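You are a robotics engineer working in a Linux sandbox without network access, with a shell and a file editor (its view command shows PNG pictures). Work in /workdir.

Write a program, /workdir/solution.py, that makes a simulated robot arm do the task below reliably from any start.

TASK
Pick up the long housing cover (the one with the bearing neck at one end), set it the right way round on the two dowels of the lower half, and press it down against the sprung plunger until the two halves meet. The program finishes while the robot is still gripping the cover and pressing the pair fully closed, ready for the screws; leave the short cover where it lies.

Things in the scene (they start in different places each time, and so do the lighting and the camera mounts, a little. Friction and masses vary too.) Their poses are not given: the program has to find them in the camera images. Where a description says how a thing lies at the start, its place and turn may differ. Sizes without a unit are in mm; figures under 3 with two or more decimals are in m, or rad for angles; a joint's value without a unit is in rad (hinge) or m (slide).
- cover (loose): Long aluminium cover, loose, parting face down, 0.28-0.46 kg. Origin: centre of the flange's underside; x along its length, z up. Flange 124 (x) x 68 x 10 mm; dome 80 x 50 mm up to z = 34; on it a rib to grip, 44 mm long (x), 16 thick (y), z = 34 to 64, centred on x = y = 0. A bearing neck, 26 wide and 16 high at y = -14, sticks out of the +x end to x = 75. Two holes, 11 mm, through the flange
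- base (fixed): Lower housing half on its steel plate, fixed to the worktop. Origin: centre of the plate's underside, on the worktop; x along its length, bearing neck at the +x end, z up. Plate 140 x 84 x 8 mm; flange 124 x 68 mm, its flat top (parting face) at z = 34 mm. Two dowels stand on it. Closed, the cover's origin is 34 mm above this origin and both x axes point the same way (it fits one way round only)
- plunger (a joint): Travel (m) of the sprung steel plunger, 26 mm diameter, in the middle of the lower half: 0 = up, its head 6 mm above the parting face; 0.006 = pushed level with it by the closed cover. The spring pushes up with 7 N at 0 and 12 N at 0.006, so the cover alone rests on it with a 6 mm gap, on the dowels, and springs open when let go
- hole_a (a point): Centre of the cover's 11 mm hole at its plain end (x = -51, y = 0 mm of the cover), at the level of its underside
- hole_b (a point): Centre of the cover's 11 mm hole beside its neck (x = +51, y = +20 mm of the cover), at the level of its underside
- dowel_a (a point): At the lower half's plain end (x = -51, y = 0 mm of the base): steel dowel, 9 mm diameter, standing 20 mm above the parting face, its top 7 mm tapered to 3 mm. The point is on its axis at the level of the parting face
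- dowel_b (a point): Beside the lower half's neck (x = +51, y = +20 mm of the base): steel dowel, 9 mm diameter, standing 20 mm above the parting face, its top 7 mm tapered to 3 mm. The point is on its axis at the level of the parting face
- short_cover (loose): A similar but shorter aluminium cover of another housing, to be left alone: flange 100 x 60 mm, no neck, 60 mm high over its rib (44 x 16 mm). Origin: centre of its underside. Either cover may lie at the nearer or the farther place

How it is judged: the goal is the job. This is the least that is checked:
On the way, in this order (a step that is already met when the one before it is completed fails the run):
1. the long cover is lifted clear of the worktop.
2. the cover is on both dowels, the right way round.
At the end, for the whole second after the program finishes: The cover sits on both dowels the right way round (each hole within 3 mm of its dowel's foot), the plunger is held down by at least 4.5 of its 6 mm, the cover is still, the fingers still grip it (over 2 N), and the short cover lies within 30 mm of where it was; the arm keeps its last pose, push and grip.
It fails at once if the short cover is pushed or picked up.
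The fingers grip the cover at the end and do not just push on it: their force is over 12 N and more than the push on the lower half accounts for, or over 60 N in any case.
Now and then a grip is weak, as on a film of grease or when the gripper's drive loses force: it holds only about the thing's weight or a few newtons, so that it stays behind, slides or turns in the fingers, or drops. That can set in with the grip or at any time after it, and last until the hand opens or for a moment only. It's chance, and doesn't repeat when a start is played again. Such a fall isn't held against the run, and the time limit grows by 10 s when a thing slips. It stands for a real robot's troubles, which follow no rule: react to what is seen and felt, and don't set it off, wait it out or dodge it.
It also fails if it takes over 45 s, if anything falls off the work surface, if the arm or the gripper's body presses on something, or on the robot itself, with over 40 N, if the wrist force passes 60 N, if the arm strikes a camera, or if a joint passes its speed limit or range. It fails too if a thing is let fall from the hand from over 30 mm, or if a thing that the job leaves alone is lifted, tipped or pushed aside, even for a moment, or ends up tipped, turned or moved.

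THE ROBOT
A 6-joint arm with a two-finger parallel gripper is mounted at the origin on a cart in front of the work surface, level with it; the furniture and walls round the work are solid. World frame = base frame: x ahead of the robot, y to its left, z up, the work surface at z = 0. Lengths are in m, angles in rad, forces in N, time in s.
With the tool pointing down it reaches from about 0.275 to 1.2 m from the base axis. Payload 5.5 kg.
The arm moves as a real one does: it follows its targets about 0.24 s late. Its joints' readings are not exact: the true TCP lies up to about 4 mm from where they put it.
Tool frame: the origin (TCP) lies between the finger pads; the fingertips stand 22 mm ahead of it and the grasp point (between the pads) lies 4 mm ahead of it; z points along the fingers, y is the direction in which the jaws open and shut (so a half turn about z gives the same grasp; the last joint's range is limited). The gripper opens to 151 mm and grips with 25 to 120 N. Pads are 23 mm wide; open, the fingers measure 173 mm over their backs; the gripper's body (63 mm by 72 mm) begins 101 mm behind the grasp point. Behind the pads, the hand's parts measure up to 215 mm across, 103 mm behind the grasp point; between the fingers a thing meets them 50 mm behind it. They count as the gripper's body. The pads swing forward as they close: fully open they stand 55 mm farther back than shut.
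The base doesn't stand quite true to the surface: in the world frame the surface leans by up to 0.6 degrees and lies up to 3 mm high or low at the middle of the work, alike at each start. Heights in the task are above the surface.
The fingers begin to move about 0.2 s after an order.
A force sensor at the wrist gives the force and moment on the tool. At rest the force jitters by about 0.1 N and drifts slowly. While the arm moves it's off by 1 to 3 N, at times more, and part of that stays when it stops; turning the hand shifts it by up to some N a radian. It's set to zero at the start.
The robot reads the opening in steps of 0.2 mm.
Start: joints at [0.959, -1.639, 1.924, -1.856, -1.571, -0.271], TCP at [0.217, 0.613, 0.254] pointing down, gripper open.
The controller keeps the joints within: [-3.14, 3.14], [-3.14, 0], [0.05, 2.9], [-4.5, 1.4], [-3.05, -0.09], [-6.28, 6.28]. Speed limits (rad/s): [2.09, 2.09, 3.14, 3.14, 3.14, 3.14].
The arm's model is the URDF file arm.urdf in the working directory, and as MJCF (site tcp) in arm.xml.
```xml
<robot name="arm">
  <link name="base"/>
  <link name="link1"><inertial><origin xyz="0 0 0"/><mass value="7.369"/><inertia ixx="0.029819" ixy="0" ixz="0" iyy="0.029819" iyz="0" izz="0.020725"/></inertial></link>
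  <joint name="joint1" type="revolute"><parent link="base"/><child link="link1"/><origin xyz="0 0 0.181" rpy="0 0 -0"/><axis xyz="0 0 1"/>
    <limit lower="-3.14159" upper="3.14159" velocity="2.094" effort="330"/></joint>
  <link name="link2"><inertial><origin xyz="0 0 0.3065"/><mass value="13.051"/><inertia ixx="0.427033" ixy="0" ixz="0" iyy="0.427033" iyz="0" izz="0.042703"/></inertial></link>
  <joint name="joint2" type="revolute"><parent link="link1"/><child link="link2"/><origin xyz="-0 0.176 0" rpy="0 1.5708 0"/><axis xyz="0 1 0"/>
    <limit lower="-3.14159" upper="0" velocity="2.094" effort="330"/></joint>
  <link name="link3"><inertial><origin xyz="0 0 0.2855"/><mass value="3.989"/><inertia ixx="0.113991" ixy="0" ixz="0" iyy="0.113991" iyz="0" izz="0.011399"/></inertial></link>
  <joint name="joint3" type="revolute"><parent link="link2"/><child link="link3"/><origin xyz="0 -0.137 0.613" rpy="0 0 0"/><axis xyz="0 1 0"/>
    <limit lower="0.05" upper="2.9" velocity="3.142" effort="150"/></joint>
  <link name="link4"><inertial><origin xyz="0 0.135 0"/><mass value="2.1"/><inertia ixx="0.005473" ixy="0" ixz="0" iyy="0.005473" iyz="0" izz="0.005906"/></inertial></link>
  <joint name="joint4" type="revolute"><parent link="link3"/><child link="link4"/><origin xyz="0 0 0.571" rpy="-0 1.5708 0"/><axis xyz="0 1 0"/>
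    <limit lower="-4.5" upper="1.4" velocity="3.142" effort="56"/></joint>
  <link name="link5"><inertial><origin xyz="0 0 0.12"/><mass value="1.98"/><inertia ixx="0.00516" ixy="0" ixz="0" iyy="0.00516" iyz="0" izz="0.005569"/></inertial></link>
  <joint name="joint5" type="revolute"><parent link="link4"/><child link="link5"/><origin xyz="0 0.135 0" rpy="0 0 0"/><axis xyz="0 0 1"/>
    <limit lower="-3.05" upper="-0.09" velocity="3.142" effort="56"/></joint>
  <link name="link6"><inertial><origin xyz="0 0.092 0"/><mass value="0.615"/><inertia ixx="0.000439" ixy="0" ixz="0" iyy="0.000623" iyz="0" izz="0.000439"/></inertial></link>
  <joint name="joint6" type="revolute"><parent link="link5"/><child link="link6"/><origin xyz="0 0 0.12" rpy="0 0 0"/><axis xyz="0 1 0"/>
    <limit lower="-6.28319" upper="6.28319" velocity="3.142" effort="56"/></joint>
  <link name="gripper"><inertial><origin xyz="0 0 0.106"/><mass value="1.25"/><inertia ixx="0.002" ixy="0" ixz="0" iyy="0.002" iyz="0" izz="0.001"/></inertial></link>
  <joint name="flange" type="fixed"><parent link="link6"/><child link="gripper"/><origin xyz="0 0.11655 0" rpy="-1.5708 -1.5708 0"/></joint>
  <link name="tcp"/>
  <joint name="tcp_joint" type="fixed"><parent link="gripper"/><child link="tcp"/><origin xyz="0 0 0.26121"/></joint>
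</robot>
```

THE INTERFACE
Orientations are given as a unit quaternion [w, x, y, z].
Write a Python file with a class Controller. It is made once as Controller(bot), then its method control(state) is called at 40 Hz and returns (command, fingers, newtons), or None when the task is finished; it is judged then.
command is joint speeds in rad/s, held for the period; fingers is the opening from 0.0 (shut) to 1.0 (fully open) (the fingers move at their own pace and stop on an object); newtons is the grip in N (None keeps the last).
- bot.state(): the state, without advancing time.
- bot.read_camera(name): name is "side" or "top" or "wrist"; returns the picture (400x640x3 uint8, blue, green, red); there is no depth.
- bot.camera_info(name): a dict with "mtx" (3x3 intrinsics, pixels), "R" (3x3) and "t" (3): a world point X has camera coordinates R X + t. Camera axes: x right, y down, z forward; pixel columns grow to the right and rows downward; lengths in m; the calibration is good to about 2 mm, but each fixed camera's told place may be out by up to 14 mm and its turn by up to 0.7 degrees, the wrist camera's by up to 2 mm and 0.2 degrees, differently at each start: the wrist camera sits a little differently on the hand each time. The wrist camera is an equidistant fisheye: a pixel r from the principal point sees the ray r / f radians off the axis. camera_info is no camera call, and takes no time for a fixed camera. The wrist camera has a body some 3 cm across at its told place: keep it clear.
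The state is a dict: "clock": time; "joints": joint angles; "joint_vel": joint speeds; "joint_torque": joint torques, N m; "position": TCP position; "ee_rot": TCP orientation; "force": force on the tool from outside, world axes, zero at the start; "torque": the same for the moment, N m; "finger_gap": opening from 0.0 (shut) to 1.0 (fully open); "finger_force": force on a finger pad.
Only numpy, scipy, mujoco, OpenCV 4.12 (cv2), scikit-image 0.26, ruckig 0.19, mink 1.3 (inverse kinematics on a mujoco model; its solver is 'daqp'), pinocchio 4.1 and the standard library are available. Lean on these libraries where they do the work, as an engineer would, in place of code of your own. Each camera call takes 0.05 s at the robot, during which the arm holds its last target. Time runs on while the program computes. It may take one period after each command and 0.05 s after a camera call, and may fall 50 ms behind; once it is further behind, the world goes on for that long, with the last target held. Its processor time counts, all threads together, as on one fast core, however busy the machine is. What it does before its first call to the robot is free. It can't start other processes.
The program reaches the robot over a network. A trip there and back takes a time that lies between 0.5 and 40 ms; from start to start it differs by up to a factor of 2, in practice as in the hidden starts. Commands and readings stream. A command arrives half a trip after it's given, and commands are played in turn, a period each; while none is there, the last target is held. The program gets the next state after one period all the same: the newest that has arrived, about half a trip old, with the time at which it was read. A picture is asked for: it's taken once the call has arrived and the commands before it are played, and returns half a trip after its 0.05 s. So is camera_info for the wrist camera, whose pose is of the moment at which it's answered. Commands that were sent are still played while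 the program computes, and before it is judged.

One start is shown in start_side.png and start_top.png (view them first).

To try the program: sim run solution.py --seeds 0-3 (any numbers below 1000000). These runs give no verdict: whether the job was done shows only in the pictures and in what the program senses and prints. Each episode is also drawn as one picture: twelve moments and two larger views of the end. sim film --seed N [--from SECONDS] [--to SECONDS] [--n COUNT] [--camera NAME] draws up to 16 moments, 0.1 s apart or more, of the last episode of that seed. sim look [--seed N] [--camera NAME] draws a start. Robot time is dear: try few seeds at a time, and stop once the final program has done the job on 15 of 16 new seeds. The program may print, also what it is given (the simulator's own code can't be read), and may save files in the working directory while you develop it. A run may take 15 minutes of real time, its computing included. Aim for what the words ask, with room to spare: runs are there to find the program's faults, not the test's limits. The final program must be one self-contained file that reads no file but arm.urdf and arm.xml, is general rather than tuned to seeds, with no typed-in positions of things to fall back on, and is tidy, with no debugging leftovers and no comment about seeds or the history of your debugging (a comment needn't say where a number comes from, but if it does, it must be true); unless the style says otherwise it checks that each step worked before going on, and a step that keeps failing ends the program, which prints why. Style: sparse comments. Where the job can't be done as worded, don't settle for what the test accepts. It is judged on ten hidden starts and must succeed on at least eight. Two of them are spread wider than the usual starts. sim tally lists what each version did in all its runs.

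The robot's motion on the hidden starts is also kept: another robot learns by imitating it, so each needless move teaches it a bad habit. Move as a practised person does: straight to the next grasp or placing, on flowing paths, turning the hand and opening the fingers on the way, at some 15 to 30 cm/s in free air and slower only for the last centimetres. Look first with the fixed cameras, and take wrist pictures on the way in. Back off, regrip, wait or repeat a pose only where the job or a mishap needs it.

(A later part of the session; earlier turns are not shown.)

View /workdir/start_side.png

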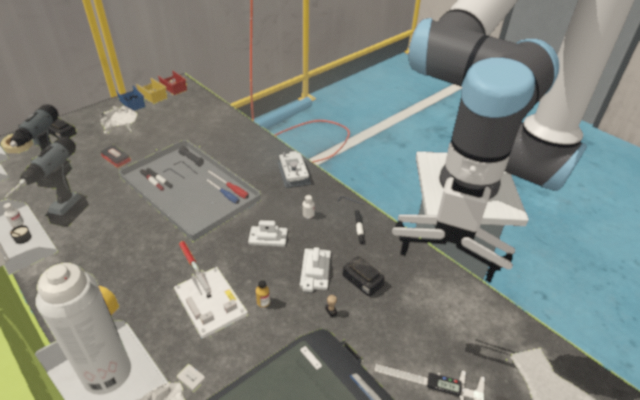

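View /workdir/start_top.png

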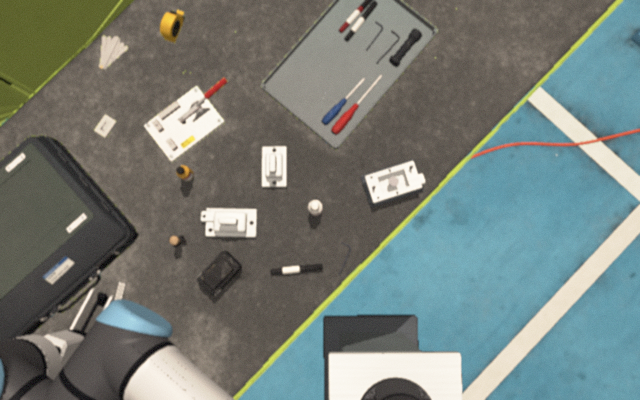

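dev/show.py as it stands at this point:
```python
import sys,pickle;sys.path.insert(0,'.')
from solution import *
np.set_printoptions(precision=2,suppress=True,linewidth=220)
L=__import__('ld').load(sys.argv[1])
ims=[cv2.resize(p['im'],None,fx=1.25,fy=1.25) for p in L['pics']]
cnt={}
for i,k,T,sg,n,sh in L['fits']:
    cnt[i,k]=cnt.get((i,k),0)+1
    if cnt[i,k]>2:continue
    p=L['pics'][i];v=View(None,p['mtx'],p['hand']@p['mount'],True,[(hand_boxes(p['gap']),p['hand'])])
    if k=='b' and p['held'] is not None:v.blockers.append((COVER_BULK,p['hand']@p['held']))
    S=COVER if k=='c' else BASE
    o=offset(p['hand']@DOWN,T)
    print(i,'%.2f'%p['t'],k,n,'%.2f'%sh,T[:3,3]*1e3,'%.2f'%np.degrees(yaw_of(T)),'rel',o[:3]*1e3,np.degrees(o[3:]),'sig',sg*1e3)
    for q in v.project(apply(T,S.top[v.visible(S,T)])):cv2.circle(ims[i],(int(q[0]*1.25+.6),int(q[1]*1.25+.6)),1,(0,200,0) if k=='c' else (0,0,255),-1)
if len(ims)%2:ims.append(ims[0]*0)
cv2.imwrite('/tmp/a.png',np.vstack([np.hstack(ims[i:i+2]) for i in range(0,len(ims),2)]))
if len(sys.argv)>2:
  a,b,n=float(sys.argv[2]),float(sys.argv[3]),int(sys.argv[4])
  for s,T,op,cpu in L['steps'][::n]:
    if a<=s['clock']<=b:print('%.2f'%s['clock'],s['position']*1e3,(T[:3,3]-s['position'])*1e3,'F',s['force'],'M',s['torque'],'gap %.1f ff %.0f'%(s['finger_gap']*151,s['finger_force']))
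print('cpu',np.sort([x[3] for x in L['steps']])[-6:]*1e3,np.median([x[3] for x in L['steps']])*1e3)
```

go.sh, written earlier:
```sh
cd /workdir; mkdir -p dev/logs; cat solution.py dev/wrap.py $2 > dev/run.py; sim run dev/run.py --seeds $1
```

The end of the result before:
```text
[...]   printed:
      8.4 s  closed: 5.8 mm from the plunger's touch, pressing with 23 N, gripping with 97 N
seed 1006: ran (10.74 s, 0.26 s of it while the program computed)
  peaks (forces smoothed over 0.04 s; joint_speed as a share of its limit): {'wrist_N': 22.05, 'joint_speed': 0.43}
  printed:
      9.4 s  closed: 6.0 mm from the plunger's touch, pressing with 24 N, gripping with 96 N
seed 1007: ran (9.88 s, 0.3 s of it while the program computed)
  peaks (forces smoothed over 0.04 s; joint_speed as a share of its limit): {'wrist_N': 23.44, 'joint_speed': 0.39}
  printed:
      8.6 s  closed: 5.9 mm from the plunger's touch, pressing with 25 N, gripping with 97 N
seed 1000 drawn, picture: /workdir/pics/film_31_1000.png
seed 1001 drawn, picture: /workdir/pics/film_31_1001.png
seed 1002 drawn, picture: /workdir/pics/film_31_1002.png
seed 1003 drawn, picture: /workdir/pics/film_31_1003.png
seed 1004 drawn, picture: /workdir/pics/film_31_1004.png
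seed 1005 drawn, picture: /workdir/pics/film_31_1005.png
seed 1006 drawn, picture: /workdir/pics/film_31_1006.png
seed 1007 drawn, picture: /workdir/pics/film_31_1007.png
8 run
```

```bash
cd /workdir; sim film --seed 1002 --from 2.8 --to 8.0 --n 16 --camera wrist; sim film --seed 1000 --from 3.3 --to 4.8 --n 16 --camera wrist; sim tally | tail -3
```

View /workdir/pics/film_31_1002.png

```text
picture: /workdir/pics/part_1_1002.png
picture: /workdir/pics/part_2_1000.png
version 13, dev/run.py: 1 runs, on seeds 36; peak wrist force 23 N, highest fall 15 mm, largest shift of a thing to be left alone 0 mm
version 14, dev/run.py: 1 runs, on seeds 12; peak wrist force 28 N, highest fall 0 mm, largest shift of a thing to be left alone 0 mm
version 15, solution.py as it stands: 8 runs, on seeds 1000-1007; peak wrist force 33 N, highest fall 0 mm, largest shift of a thing to be left alone 0 mm
```

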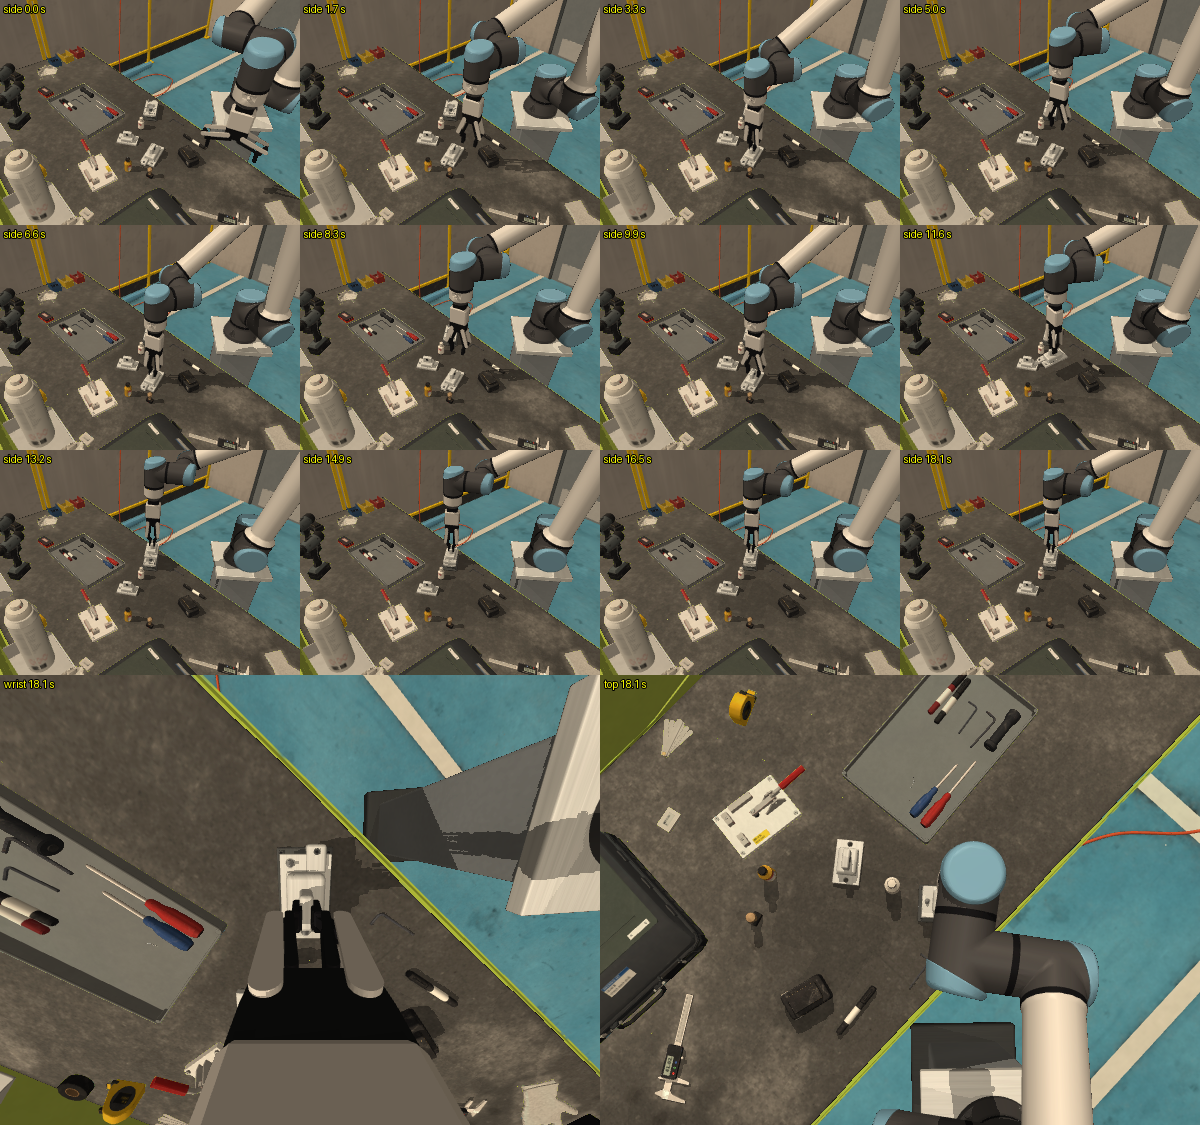

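View /workdir/pics/part_2_1000.png

```bash
cd /workdir; bash dev/go.sh 1002; python dev/show.py 20 2.6 4.4 1
```

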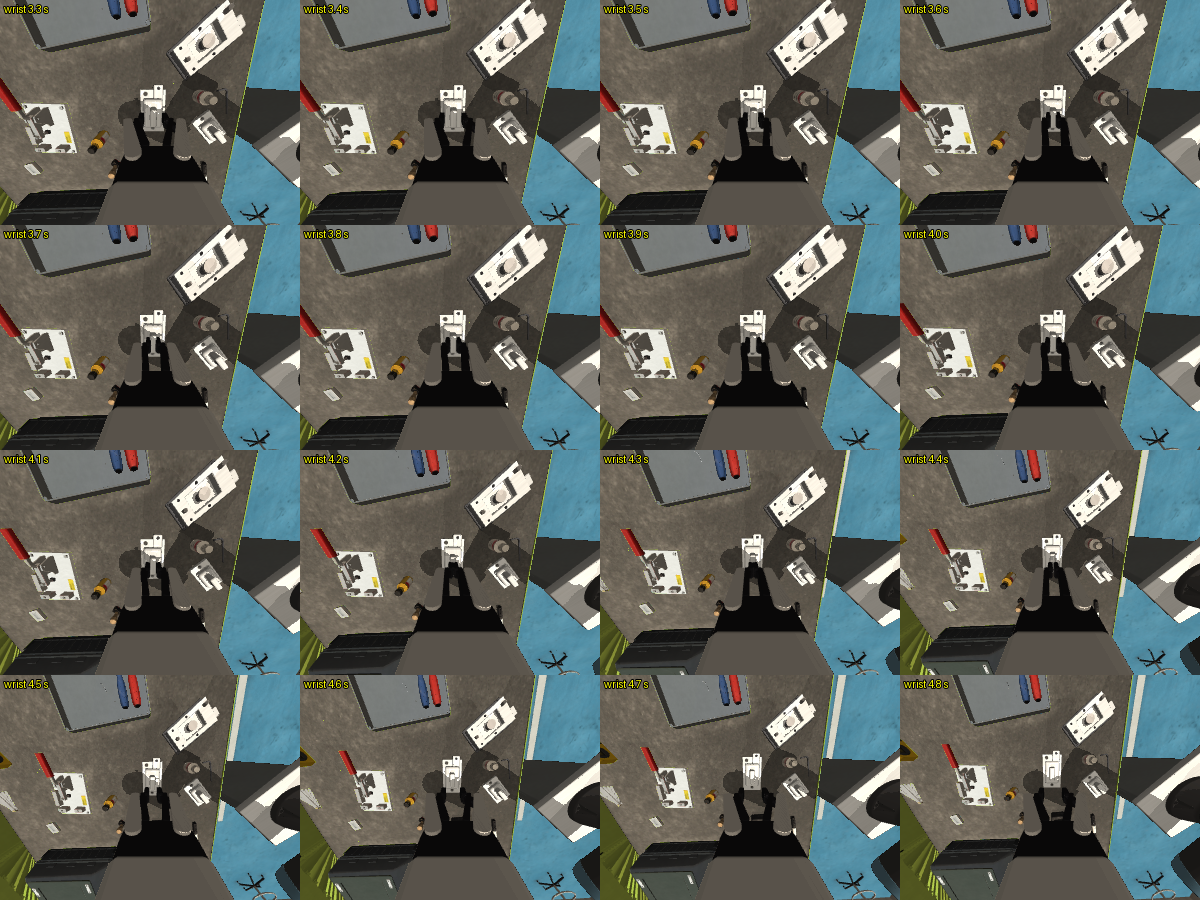

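```text
seed 1002: ran (10.75 s, 0.39 s of it while the program computed)
  peaks (forces smoothed over 0.04 s; joint_speed as a share of its limit): {'wrist_N': 20.83, 'joint_speed': 0.43}
  printed:
    log 20
      9.4 s  closed: 5.8 mm from the plunger's touch, pressing with 22 N, gripping with 98 N
seed 1002 drawn, picture: /workdir/pics/film_32_1002.png
1 run
0 1.20 c 72 0.99 [489.3  400.54  -0.21] 69.18 rel [ -86.95 -267.49 -226.76] [-0.    0.   -1.05] sig [0.82 1.24 1.68 0.17 0.17 7.26]
0 1.20 c 72 0.99 [489.27 400.62  -0.13] 69.16 rel [ -86.89 -267.43 -226.68] [-0.    0.   -1.06] sig [0.82 1.23 1.68 0.17 0.17 7.25]
1 2.23 c 96 0.97 [487.93 401.31   4.07] 68.89 rel [ -11.74  -26.3  -140.84] [ 0.01  0.   -0.5 ] sig [0.35 0.09 0.67 0.17 0.17 2.26]
1 2.23 c 96 0.97 [487.93 401.31   4.07] 68.89 rel [ -11.74  -26.3  -140.84] [ 0.01  0.   -0.5 ] sig [0.35 0.09 0.67 0.17 0.17 2.26]
2 5.45 b 91 0.76 [515.52  88.61   6.51] -95.09 rel [  60.59 -121.26 -145.29] [  0.04  -0.02 -72.49] sig [0.3  0.2  0.62 0.17 0.17 3.46]
2 5.45 b 89 0.74 [515.08  88.47   6.1 ] -95.64 rel [  60.23 -121.56 -145.71] [  0.04  -0.02 -73.04] sig [0.34 0.2  0.66 0.17 0.17 2.43]
2 5.45 c 56 0.82 [505.33 224.67  87.04] -22.42 rel [ -1.16   0.39 -64.76] [-0.    0.03  0.18] sig [0.33 0.1  0.48 3.49 3.45 3.04]
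3 6.15 b 42 0.82 [518.62  87.94   5.01] -93.99 rel [  30.85    1.23 -146.73] [  0.04   0.01 -12.  ] sig [0.16 0.11 0.77 0.17 0.17 2.32]
3 6.15 b 42 0.82 [518.62  87.92   4.91] -93.99 rel [  30.87    1.22 -146.82] [  0.04   0.01 -12.  ] sig [0.16 0.11 0.78 0.17 0.17 2.33]
3 6.15 c 33 1.00 [513.51 119.63  86.49] -81.91 rel [ -1.23   0.53 -65.24] [-0.    0.02  0.07] sig [0.58 0.13 0.62 3.9  3.82 2.56]
4 9.45 c 65 0.96 [519.4   88.67  37.01] -93.98 rel [ -1.16   0.46 -64.55] [-0.01 -0.    0.07] sig [0.22 0.09 0.47 4.27 4.13 2.17]
2.60 [487.73 402.1  108.52] [  0.2   -0.8  -30.65] F [ 0.59 -0.41 -0.58] M [-0.03 -0.02  0.01] gap 44.0 ff 0
2.62 [487.83 401.98 105.68] [  0.1   -0.67 -30.75] F [ 0.43 -0.02  0.37] M [-0.02 -0.02  0.01] gap 44.0 ff 0
2.65 [487.91 401.87 102.76] [  0.02  -0.57 -30.51] F [-0.56  0.12  0.47] M [-0.01 -0.02  0.  ] gap 44.0 ff 0
2.67 [487.97 401.79  99.8 ] [ -0.04  -0.48 -29.89] F [-0.62 -0.66  0.48] M [-0.01 -0.02  0.02] gap 44.0 ff 0
2.70 [488.02 401.72  96.8 ] [ -0.09  -0.41 -28.81] F [-0.01 -0.13  1.29] M [-0.02 -0.02  0.01] gap 44.0 ff 0
2.73 [488.05 401.66  93.78] [ -0.12  -0.36 -27.29] F [-0.45 -0.13  0.07] M [-0.01 -0.02 -0.02] gap 44.0 ff 0
2.75 [488.07 401.61  90.79] [ -0.13  -0.31 -25.36] F [-0.31  0.17 -0.06] M [-0.02 -0.03  0.  ] gap 44.0 ff 0
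2.77 [488.07 401.56  87.85] [ -0.13  -0.26 -23.11] F [ 0.71  0.87 -1.44] M [-0.01 -0.02 -0.  ] gap 44.0 ff 0
2.80 [488.06 401.52  85.01] [ -0.12  -0.21 -20.68] F [ 0.33 -0.03 -1.49] M [ 0.   -0.02  0.  ] gap 44.0 ff 0
2.83 [488.03 401.48  82.31] [ -0.1   -0.17 -18.17] F [ 0.42 -0.33 -1.23] M [-0.01 -0.02 -0.01] gap 44.0 ff 0
2.85 [488.   401.43  79.79] [ -0.07  -0.13 -15.71] F [-0.81 -0.05 -0.49] M [-0.01 -0.02  0.01] gap 44.0 ff 0
2.88 [487.96 401.4   77.49] [ -0.03  -0.09 -13.42] F [-0.9  -0.23 -0.48] M [-0.01 -0.03  0.01] gap 44.0 ff 0
2.90 [487.93 401.36  75.42] [  0.01  -0.06 -11.35] F [-0.21 -0.02 -0.19] M [ 0.01 -0.01 -0.01] gap 44.0 ff 0
2.92 [487.89 401.33  73.6 ] [ 0.04 -0.03 -9.53] F [-0.93 -0.21 -0.49] M [-0.01 -0.01  0.  ] gap 44.0 ff 0
2.95 [487.87 401.31  72.03] [ 0.07 -0.   -7.95] F [-0.69  0.17 -0.48] M [-0.    0.   -0.01] gap 44.0 ff 0
2.98 [487.85 401.29  70.68] [ 0.08  0.01 -6.61] F [-0.29  0.23 -0.88] M [ 0.   -0.02 -0.  ] gap 44.0 ff 0
3.00 [487.84 401.28  69.54] [ 0.09  0.02 -5.47] F [ 0.07 -0.02 -0.5 ] M [ 0.   -0.02  0.01] gap 44.0 ff 0
3.02 [487.84 401.28  68.58] [ 0.09  0.03 -4.51] F [ 0.17 -0.22 -0.19] M [ 0.01 -0.02  0.  ] gap 44.0 ff 0
3.05 [487.84 401.28  67.79] [ 0.09  0.03 -3.71] F [-0.35 -0.24 -0.18] M [-0.01 -0.    0.  ] gap 44.0 ff 0
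3.08 [487.84 401.27  67.12] [ 0.09  0.03 -3.05] F [ 0.36 -0.41  0.01] M [-0.01  0.01  0.  ] gap 44.0 ff 0
3.10 [487.85 401.28  66.58] [ 0.08  0.03 -2.5 ] F [ 0.72 -0.29 -0.15] M [ 0.    0.   -0.01] gap 44.0 ff 0
3.12 [487.86 401.28  66.13] [ 0.07  0.03 -2.05] F [ 0.43  0.04 -0.26] M [ 0.01 -0.01  0.  ] gap 41.4 ff 0
3.15 [487.87 401.28  65.76] [ 0.06  0.03 -1.68] F [ 0.36  0.18 -0.1 ] M [-0.01 -0.02  0.  ] gap 37.6 ff 0
3.17 [487.88 401.28  65.45] [ 0.05  0.02 -1.38] F [ 0.2  -0.09 -0.02] M [ 0.   -0.01 -0.01] gap 33.7 ff 0
3.20 [487.89 401.29  65.2 ] [ 0.04  0.02 -1.13] F [-0.    0.03  0.08] M [ 0.01 -0.02  0.  ] gap 29.7 ff 0
3.23 [487.89 401.29  64.99] [ 0.04  0.02 -0.92] F [0.41 0.16 0.01] M [ 0.01  0.   -0.02] gap 25.6 ff 0
3.25 [487.9  401.29  64.82] [ 0.03  0.01 -0.75] F [ 0.38  0.02 -0.22] M [-0.01 -0.02  0.02] gap 21.8 ff 0
3.27 [487.9  401.29  64.68] [ 0.03  0.01 -0.61] F [ 0.2   0.07 -0.07] M [-0.02 -0.02 -0.01] gap 17.7 ff 0
3.30 [487.93 401.34  64.64] [-0.   -0.03 -0.57] F [-11.79  -7.68  28.51] M [-2.76  3.99 -0.01] gap 14.1 ff 32
3.33 [488.49 401.54  65.13] [-0.55 -0.23 -1.05] F [-5.92 -1.74 28.16] M [-1.08  2.32  0.01] gap 11.2 ff 74
3.35 [488.92 401.74  65.53] [-0.99 -0.43 -1.35] F [ 0.76  1.36 12.36] M [0.03 0.   0.01] gap 9.6 ff 94
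3.38 [488.98 401.77  65.52] [-1.05 -0.46 -1.1 ] F [-3.67 -1.86 19.3 ] M [-0.85  1.43  0.01] gap 9.6 ff 95
3.40 [488.99 401.76  65.51] [-1.05 -0.46 -0.61] F [-4.37 -1.96 20.8 ] M [-0.87  1.67 -0.  ] gap 9.6 ff 96
3.42 [488.99 401.76  65.51] [-1.06 -0.46  0.19] F [-4.54 -2.08 20.92] M [-0.95  1.75  0.  ] gap 9.6 ff 96
3.45 [488.99 401.76  65.52] [-1.06 -0.46  1.37] F [-4.46 -2.12 20.45] M [-0.89  1.68  0.01] gap 9.6 ff 96
3.48 [488.99 401.77  65.54] [-1.05 -0.46  2.97] F [-3.56 -1.41 18.3 ] M [-0.69  1.34 -0.  ] gap 9.6 ff 95
3.50 [488.97 401.76  65.57] [-1.04 -0.46  4.99] F [-1.35 -0.34 13.95] M [-0.23  0.56 -0.01] gap 9.6 ff 95
3.52 [488.93 401.76  65.62] [-1.   -0.45  7.43] F [2.03 1.84 6.33] M [ 0.53 -0.76  0.01] gap 9.6 ff 93
3.55 [488.79 401.7   65.69] [-0.85 -0.39 10.29] F [1.02 0.93 2.27] M [ 0.21 -0.49 -0.01] gap 9.6 ff 94
3.58 [488.51 401.56  65.81] [-0.58 -0.25 13.54] F [-0.01  0.53 -3.71] M [ 0.07 -0.14 -0.02] gap 9.3 ff 94
3.60 [488.09 401.37  66.01] [-0.15 -0.06 17.15] F [-1.31  0.05 -5.57] M [-0.04  0.11  0.  ] gap 9.3 ff 94
3.62 [487.73 401.21  66.5 ] [ 0.2   0.1  20.86] F [-0.89 -0.15 -5.25] M [-0.06  0.11  0.01] gap 9.3 ff 94
3.65 [487.52 401.12  67.37] [ 0.41  0.19 24.5 ] F [-0.62 -0.21 -5.2 ] M [-0.06  0.07 -0.01] gap 9.3 ff 94
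3.67 [487.42 401.07  68.61] [ 0.51  0.24 28.  ] F [-0.55 -0.39 -5.09] M [-0.04  0.04  0.01] gap 9.3 ff 94
3.70 [487.37 401.05  70.22] [ 0.56  0.26 31.29] F [ 0.34 -0.14 -4.7 ] M [-0.02  0.01 -0.01] gap 9.3 ff 94
3.73 [487.36 401.04  72.18] [ 0.57  0.27 34.32] F [ 0.08  0.15 -5.11] M [-0.02 -0.01 -0.01] gap 9.3 ff 94
3.75 [487.37 401.04  74.49] [ 0.56  0.26 37.01] F [-0.58 -0.6  -4.91] M [-0.02 -0.    0.01] gap 9.3 ff 94
3.77 [487.39 401.05  77.14] [ 0.54  0.26 39.33] F [ 0.05 -0.48 -5.52] M [-0.02 -0.02 -0.01] gap 9.3 ff 94
3.80 [487.43 401.07  80.1 ] [ 0.51  0.24 41.22] F [-0.25  0.12 -5.59] M [-0.02 -0.01 -0.01] gap 9.3 ff 94
3.83 [487.47 401.09  83.37] [ 0.46  0.22 42.62] F [ 0.2   0.07 -5.64] M [-0.02  0.01 -0.01] gap 9.3 ff 94
3.85 [487.53 401.11  86.9 ] [ 0.4   0.19 43.5 ] F [ 0.91  0.73 -5.01] M [-0.01 -0.   -0.  ] gap 9.3 ff 94
3.88 [487.6  401.15  90.66] [ 0.33  0.16 43.79] F [ 0.35  1.84 -4.93] M [-0.03 -0.01 -0.  ] gap 9.3 ff 94
3.90 [487.67 401.18  94.61] [ 0.26  0.12 43.48] F [-0.29  0.76 -5.48] M [-0.01 -0.02 -0.01] gap 9.3 ff 94
3.92 [487.75 401.21  98.71] [ 0.19  0.05 42.59] F [-0.19  1.08 -4.54] M [-0.   -0.01  0.02] gap 9.3 ff 94
3.95 [487.83 401.25 102.9 ] [ 0.12 -0.1  41.17] F [-1.08 -0.1  -4.91] M [-0.02 -0.01  0.  ] gap 9.3 ff 94
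3.98 [487.9  401.29 107.13] [ 0.07 -0.35 39.27] F [-0.05 -0.37 -4.93] M [-0.03 -0.01 -0.01] gap 9.3 ff 94
4.00 [487.97 401.32 111.34] [ 0.03 -0.74 36.95] F [-0.41 -0.94 -3.99] M [-0.01 -0.   -0.  ] gap 9.3 ff 94
4.03 [488.04 401.34 115.48] [ 0.02 -1.29 34.27] F [-0.68 -0.67 -3.57] M [-0.01 -0.   -0.  ] gap 9.3 ff 94
4.05 [488.1  401.35 119.48] [ 0.04 -2.03 31.3 ] F [ 0.31 -0.94 -3.33] M [ 0. -0.  0.] gap 9.3 ff 94
4.08 [488.14 401.33 123.32] [ 0.09 -2.98 28.13] F [ 0.13 -0.57 -3.02] M [0.02 0.   0.01] gap 9.3 ff 94
4.10 [488.18 401.28 126.93] [ 0.17 -4.14 24.91] F [ 0.22 -0.8  -4.56] M [ 0.02 -0.01 -0.01] gap 9.3 ff 94
4.12 [488.21 401.16 130.28] [ 0.29 -5.48 21.73] F [-0.13 -0.25 -4.21] M [0.04 0.01 0.  ] gap 9.3 ff 94
4.15 [488.24 400.97 133.35] [ 0.43 -6.99 18.72] F [ 0.71  0.63 -3.41] M [ 0.07 -0.   -0.  ] gap 9.3 ff 94
4.17 [488.26 400.69 136.12] [ 0.61 -8.65 15.95] F [ 0.39 -0.13 -2.64] M [ 0.06 -0.02  0.  ] gap 9.3 ff 94
4.20 [488.29 400.29 138.57] [  0.8  -10.44  13.5 ] F [ 0.29  0.06 -2.79] M [0.09 0.   0.01] gap 9.3 ff 94
4.22 [488.32 399.76 140.72] [  1.01 -12.34  11.36] F [ 0.38  0.43 -3.66] M [ 0.1   0.02 -0.  ] gap 9.3 ff 94
4.25 [488.36 399.08 142.56] [  1.25 -14.33   9.52] F [ 0.12  0.27 -3.69] M [0.11 0.01 0.01] gap 9.3 ff 94
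4.28 [488.41 398.23 144.12] [  1.5  -16.39   7.95] F [ 0.18  0.6  -3.51] M [0.12 0.01 0.  ] gap 9.3 ff 94
4.30 [488.47 397.21 145.44] [  1.75 -18.53   6.63] F [-0.44  0.67 -2.77] M [ 0.13 -0.01  0.01] gap 9.3 ff 94
4.33 [488.55 396.   146.55] [  2.02 -20.72   5.53] F [ 0.15  0.52 -2.75] M [ 0.14  0.01 -0.  ] gap 9.3 ff 94
4.35 [488.65 394.59 147.46] [  2.28 -22.95   4.61] F [ 0.53  0.51 -3.29] M [0.15 0.03 0.  ] gap 9.3 ff 94
4.38 [488.78 392.98 148.22] [  2.55 -25.23   3.85] F [ 0.22  0.42 -2.9 ] M [0.14 0.01 0.  ] gap 9.3 ff 94
4.40 [488.94 391.16 148.85] [  2.8  -27.51   3.22] F [ 1.13  0.75 -3.05] M [0.16 0.02 0.  ] gap 9.3 ff 94
cpu [ 17.65  19.76  30.36  31.83  45.92 470.  ] 0.0
```

```bash
cd /workdir; sim run solution.py --seeds 1008-1015; sim tally | tail -2
```

```text
seed 1008: ran (11.01 s, 0.28 s of it while the program computed)
  peaks (forces smoothed over 0.04 s; joint_speed as a share of its limit): {'wrist_N': 24.38, 'joint_speed': 0.45}
  printed:
      9.7 s  closed: 5.9 mm from the plunger's touch, pressing with 23 N, gripping with 97 N
seed 1009: ran (10.43 s, 0.3 s of it while the program computed)
  peaks (forces smoothed over 0.04 s; joint_speed as a share of its limit): {'wrist_N': 23.26, 'joint_speed': 0.45}
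  printed:
      9.1 s  closed: 6.0 mm from the plunger's touch, pressing with 23 N, gripping with 96 N
seed 1010: ran (10.56 s, 0.28 s of it while the program computed)
  peaks (forces smoothed over 0.04 s; joint_speed as a share of its limit): {'wrist_N': 30.36, 'joint_speed': 0.63}
  printed:
      9.3 s  closed: 6.0 mm from the plunger's touch, pressing with 25 N, gripping with 96 N
seed 1011: ran (10.42 s, 0.24 s of it while the program computed)
  peaks (forces smoothed over 0.04 s; joint_speed as a share of its limit): {'wrist_N': 28.61, 'joint_speed': 0.62}
  printed:
      9.1 s  closed: 5.8 mm from the plunger's touch, pressing with 30 N, gripping with 97 N
seed 1012: ran (10.57 s, 0.22 s of it while the program computed)
  peaks (forces smoothed over 0.04 s; joint_speed as a share of its limit): {'wrist_N': 32.1, 'joint_speed': 0.62}
  printed:
      9.3 s  closed: 5.9 mm from the plunger's touch, pressing with 23 N, gripping with 96 N
seed 1013: ran (10.69 s, 0.28 s of it while the program computed)
  peaks (forces smoothed over 0.04 s; joint_speed as a share of its limit): {'wrist_N': 22.23, 'joint_speed': 0.4}
  printed:
      9.4 s  closed: 5.8 mm from the plunger's touch, pressing with 23 N, gripping with 97 N
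seed 1014: ran (10.28 s, 0.25 s of it while the program computed)
  peaks (forces smoothed over 0.04 s; joint_speed as a share of its limit): {'wrist_N': 34.31, 'joint_speed': 0.63}
  printed:
      9.0 s  closed: 5.8 mm from the plunger's touch, pressing with 23 N, gripping with 96 N
seed 1015: ran (11.36 s, 0.28 s of it while the program computed)
  peaks (forces smoothed over 0.04 s; joint_speed as a share of its limit): {'wrist_N': 21.83, 'joint_speed': 0.47}
  printed:
     10.1 s  closed: 6.0 mm from the plunger's touch, pressing with 23 N, gripping with 96 N
seed 1008 drawn, picture: /workdir/pics/film_40_1008.png
seed 1009 drawn, picture: /workdir/pics/film_40_1009.png
seed 1010 drawn, picture: /workdir/pics/film_40_1010.png
seed 1011 drawn, picture: /workdir/pics/film_40_1011.png
seed 1012 drawn, picture: /workdir/pics/film_40_1012.png
seed 1013 drawn, picture: /workdir/pics/film_40_1013.png
seed 1014 drawn, picture: /workdir/pics/film_40_1014.png
seed 1015 drawn, picture: /workdir/pics/film_40_1015.png
8 run
version 15, solution.py as it stands: 16 runs, on seeds 1000-1015; peak wrist force 34 N, highest fall 0 mm, largest shift of a thing to be left alone 0 mm
version 16, dev/run.py: 1 runs, on seeds 1002; peak wrist force 21 N, highest fall 0 mm, largest shift of a thing to be left alone 0 mm
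```

```bash
cd /workdir; python -c "
import cv2,numpy as np
t=[cv2.resize(cv2.imread(f'pics/film_{31 if s<1008 else 40}_{s}.png')[825:955,245:365],None,fx=3,fy=3,interpolation=cv2.INTER_CUBIC) for s in range(1000,1016)]
cv2.imwrite('/tmp/a.png',np.vstack([np.hstack(t[i:i+4]) for i in range(0,16,4)]))"; rm -rf __pycache__; grep -n "open(\|seed\|debug" solution.py; ls
```

View /tmp/a.png

```text
arm.urdf
arm.xml
dev
pics
solution.py
start_side.png
start_top.png
```

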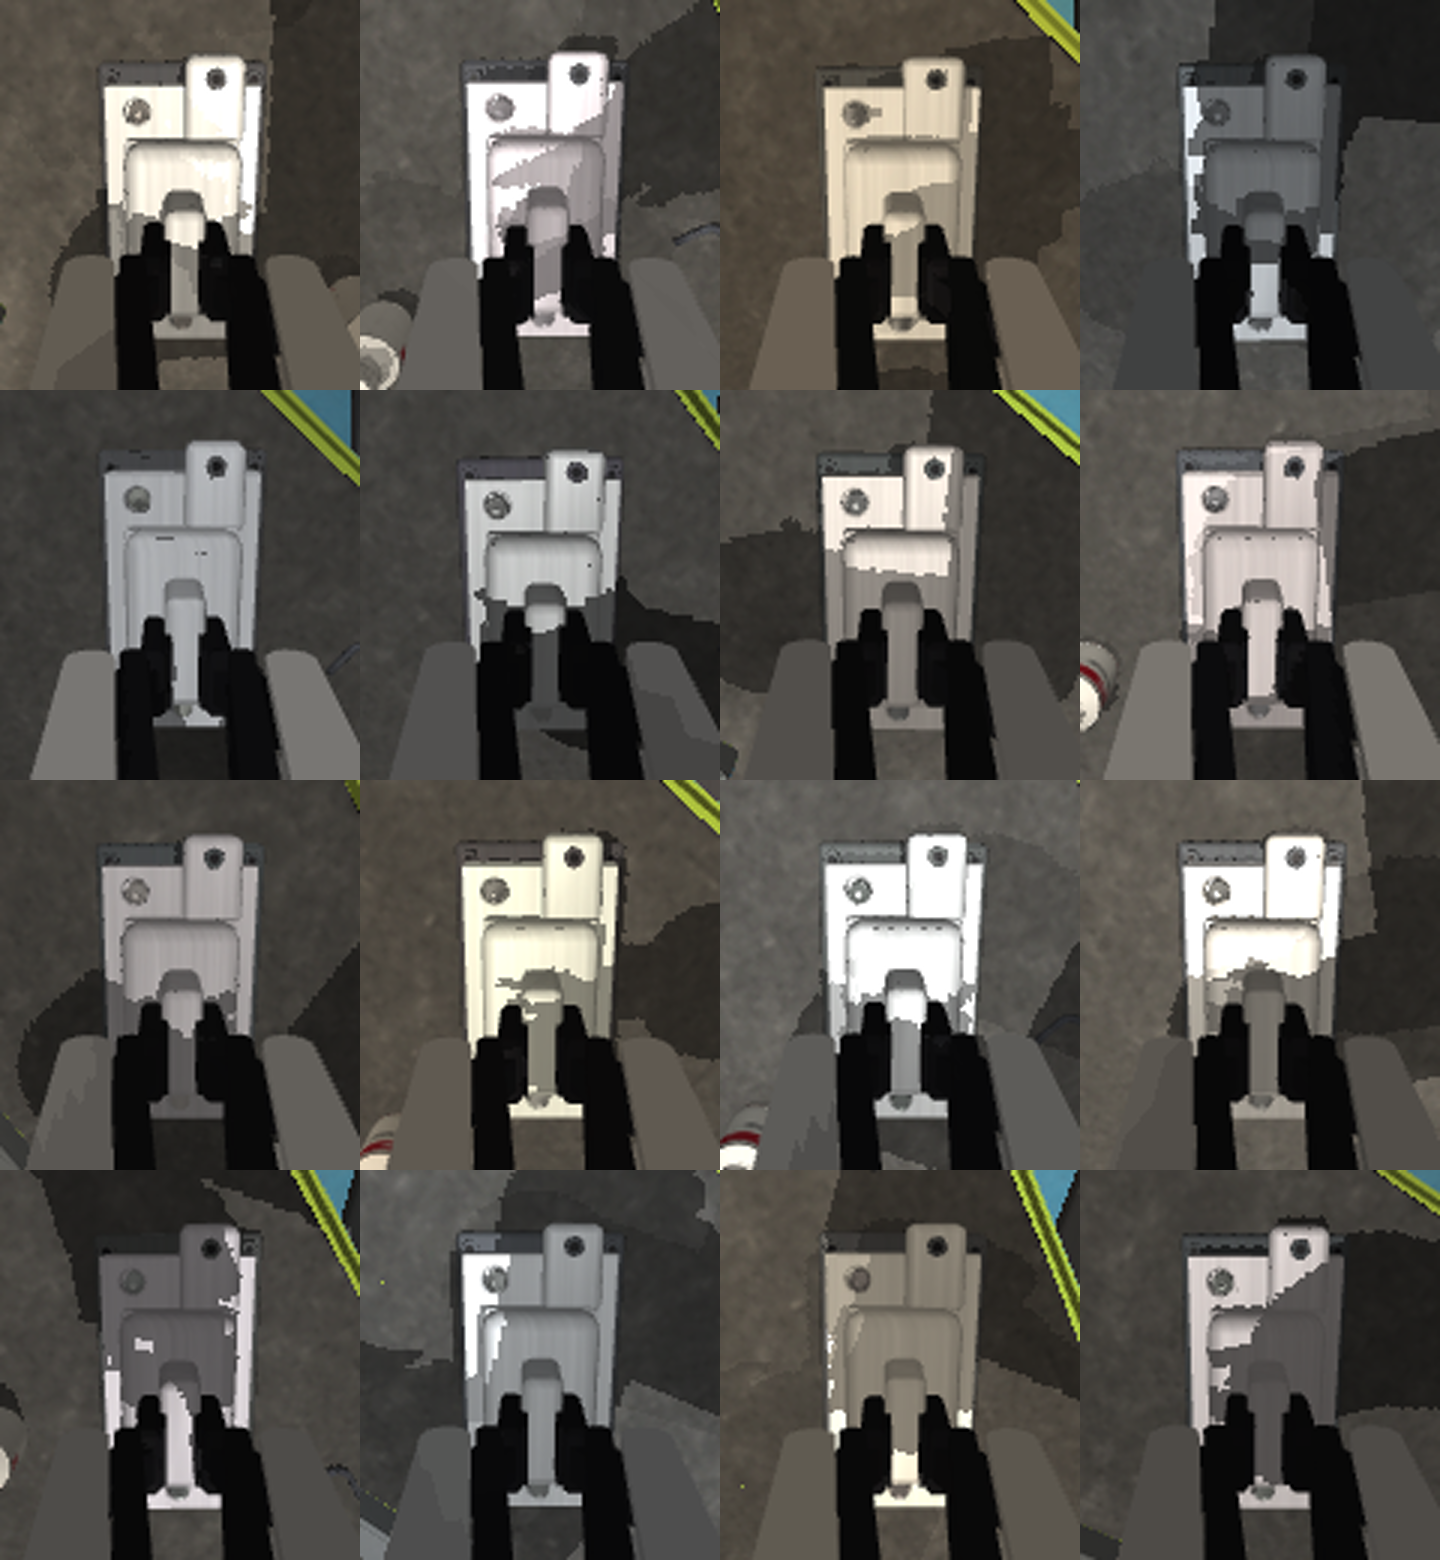

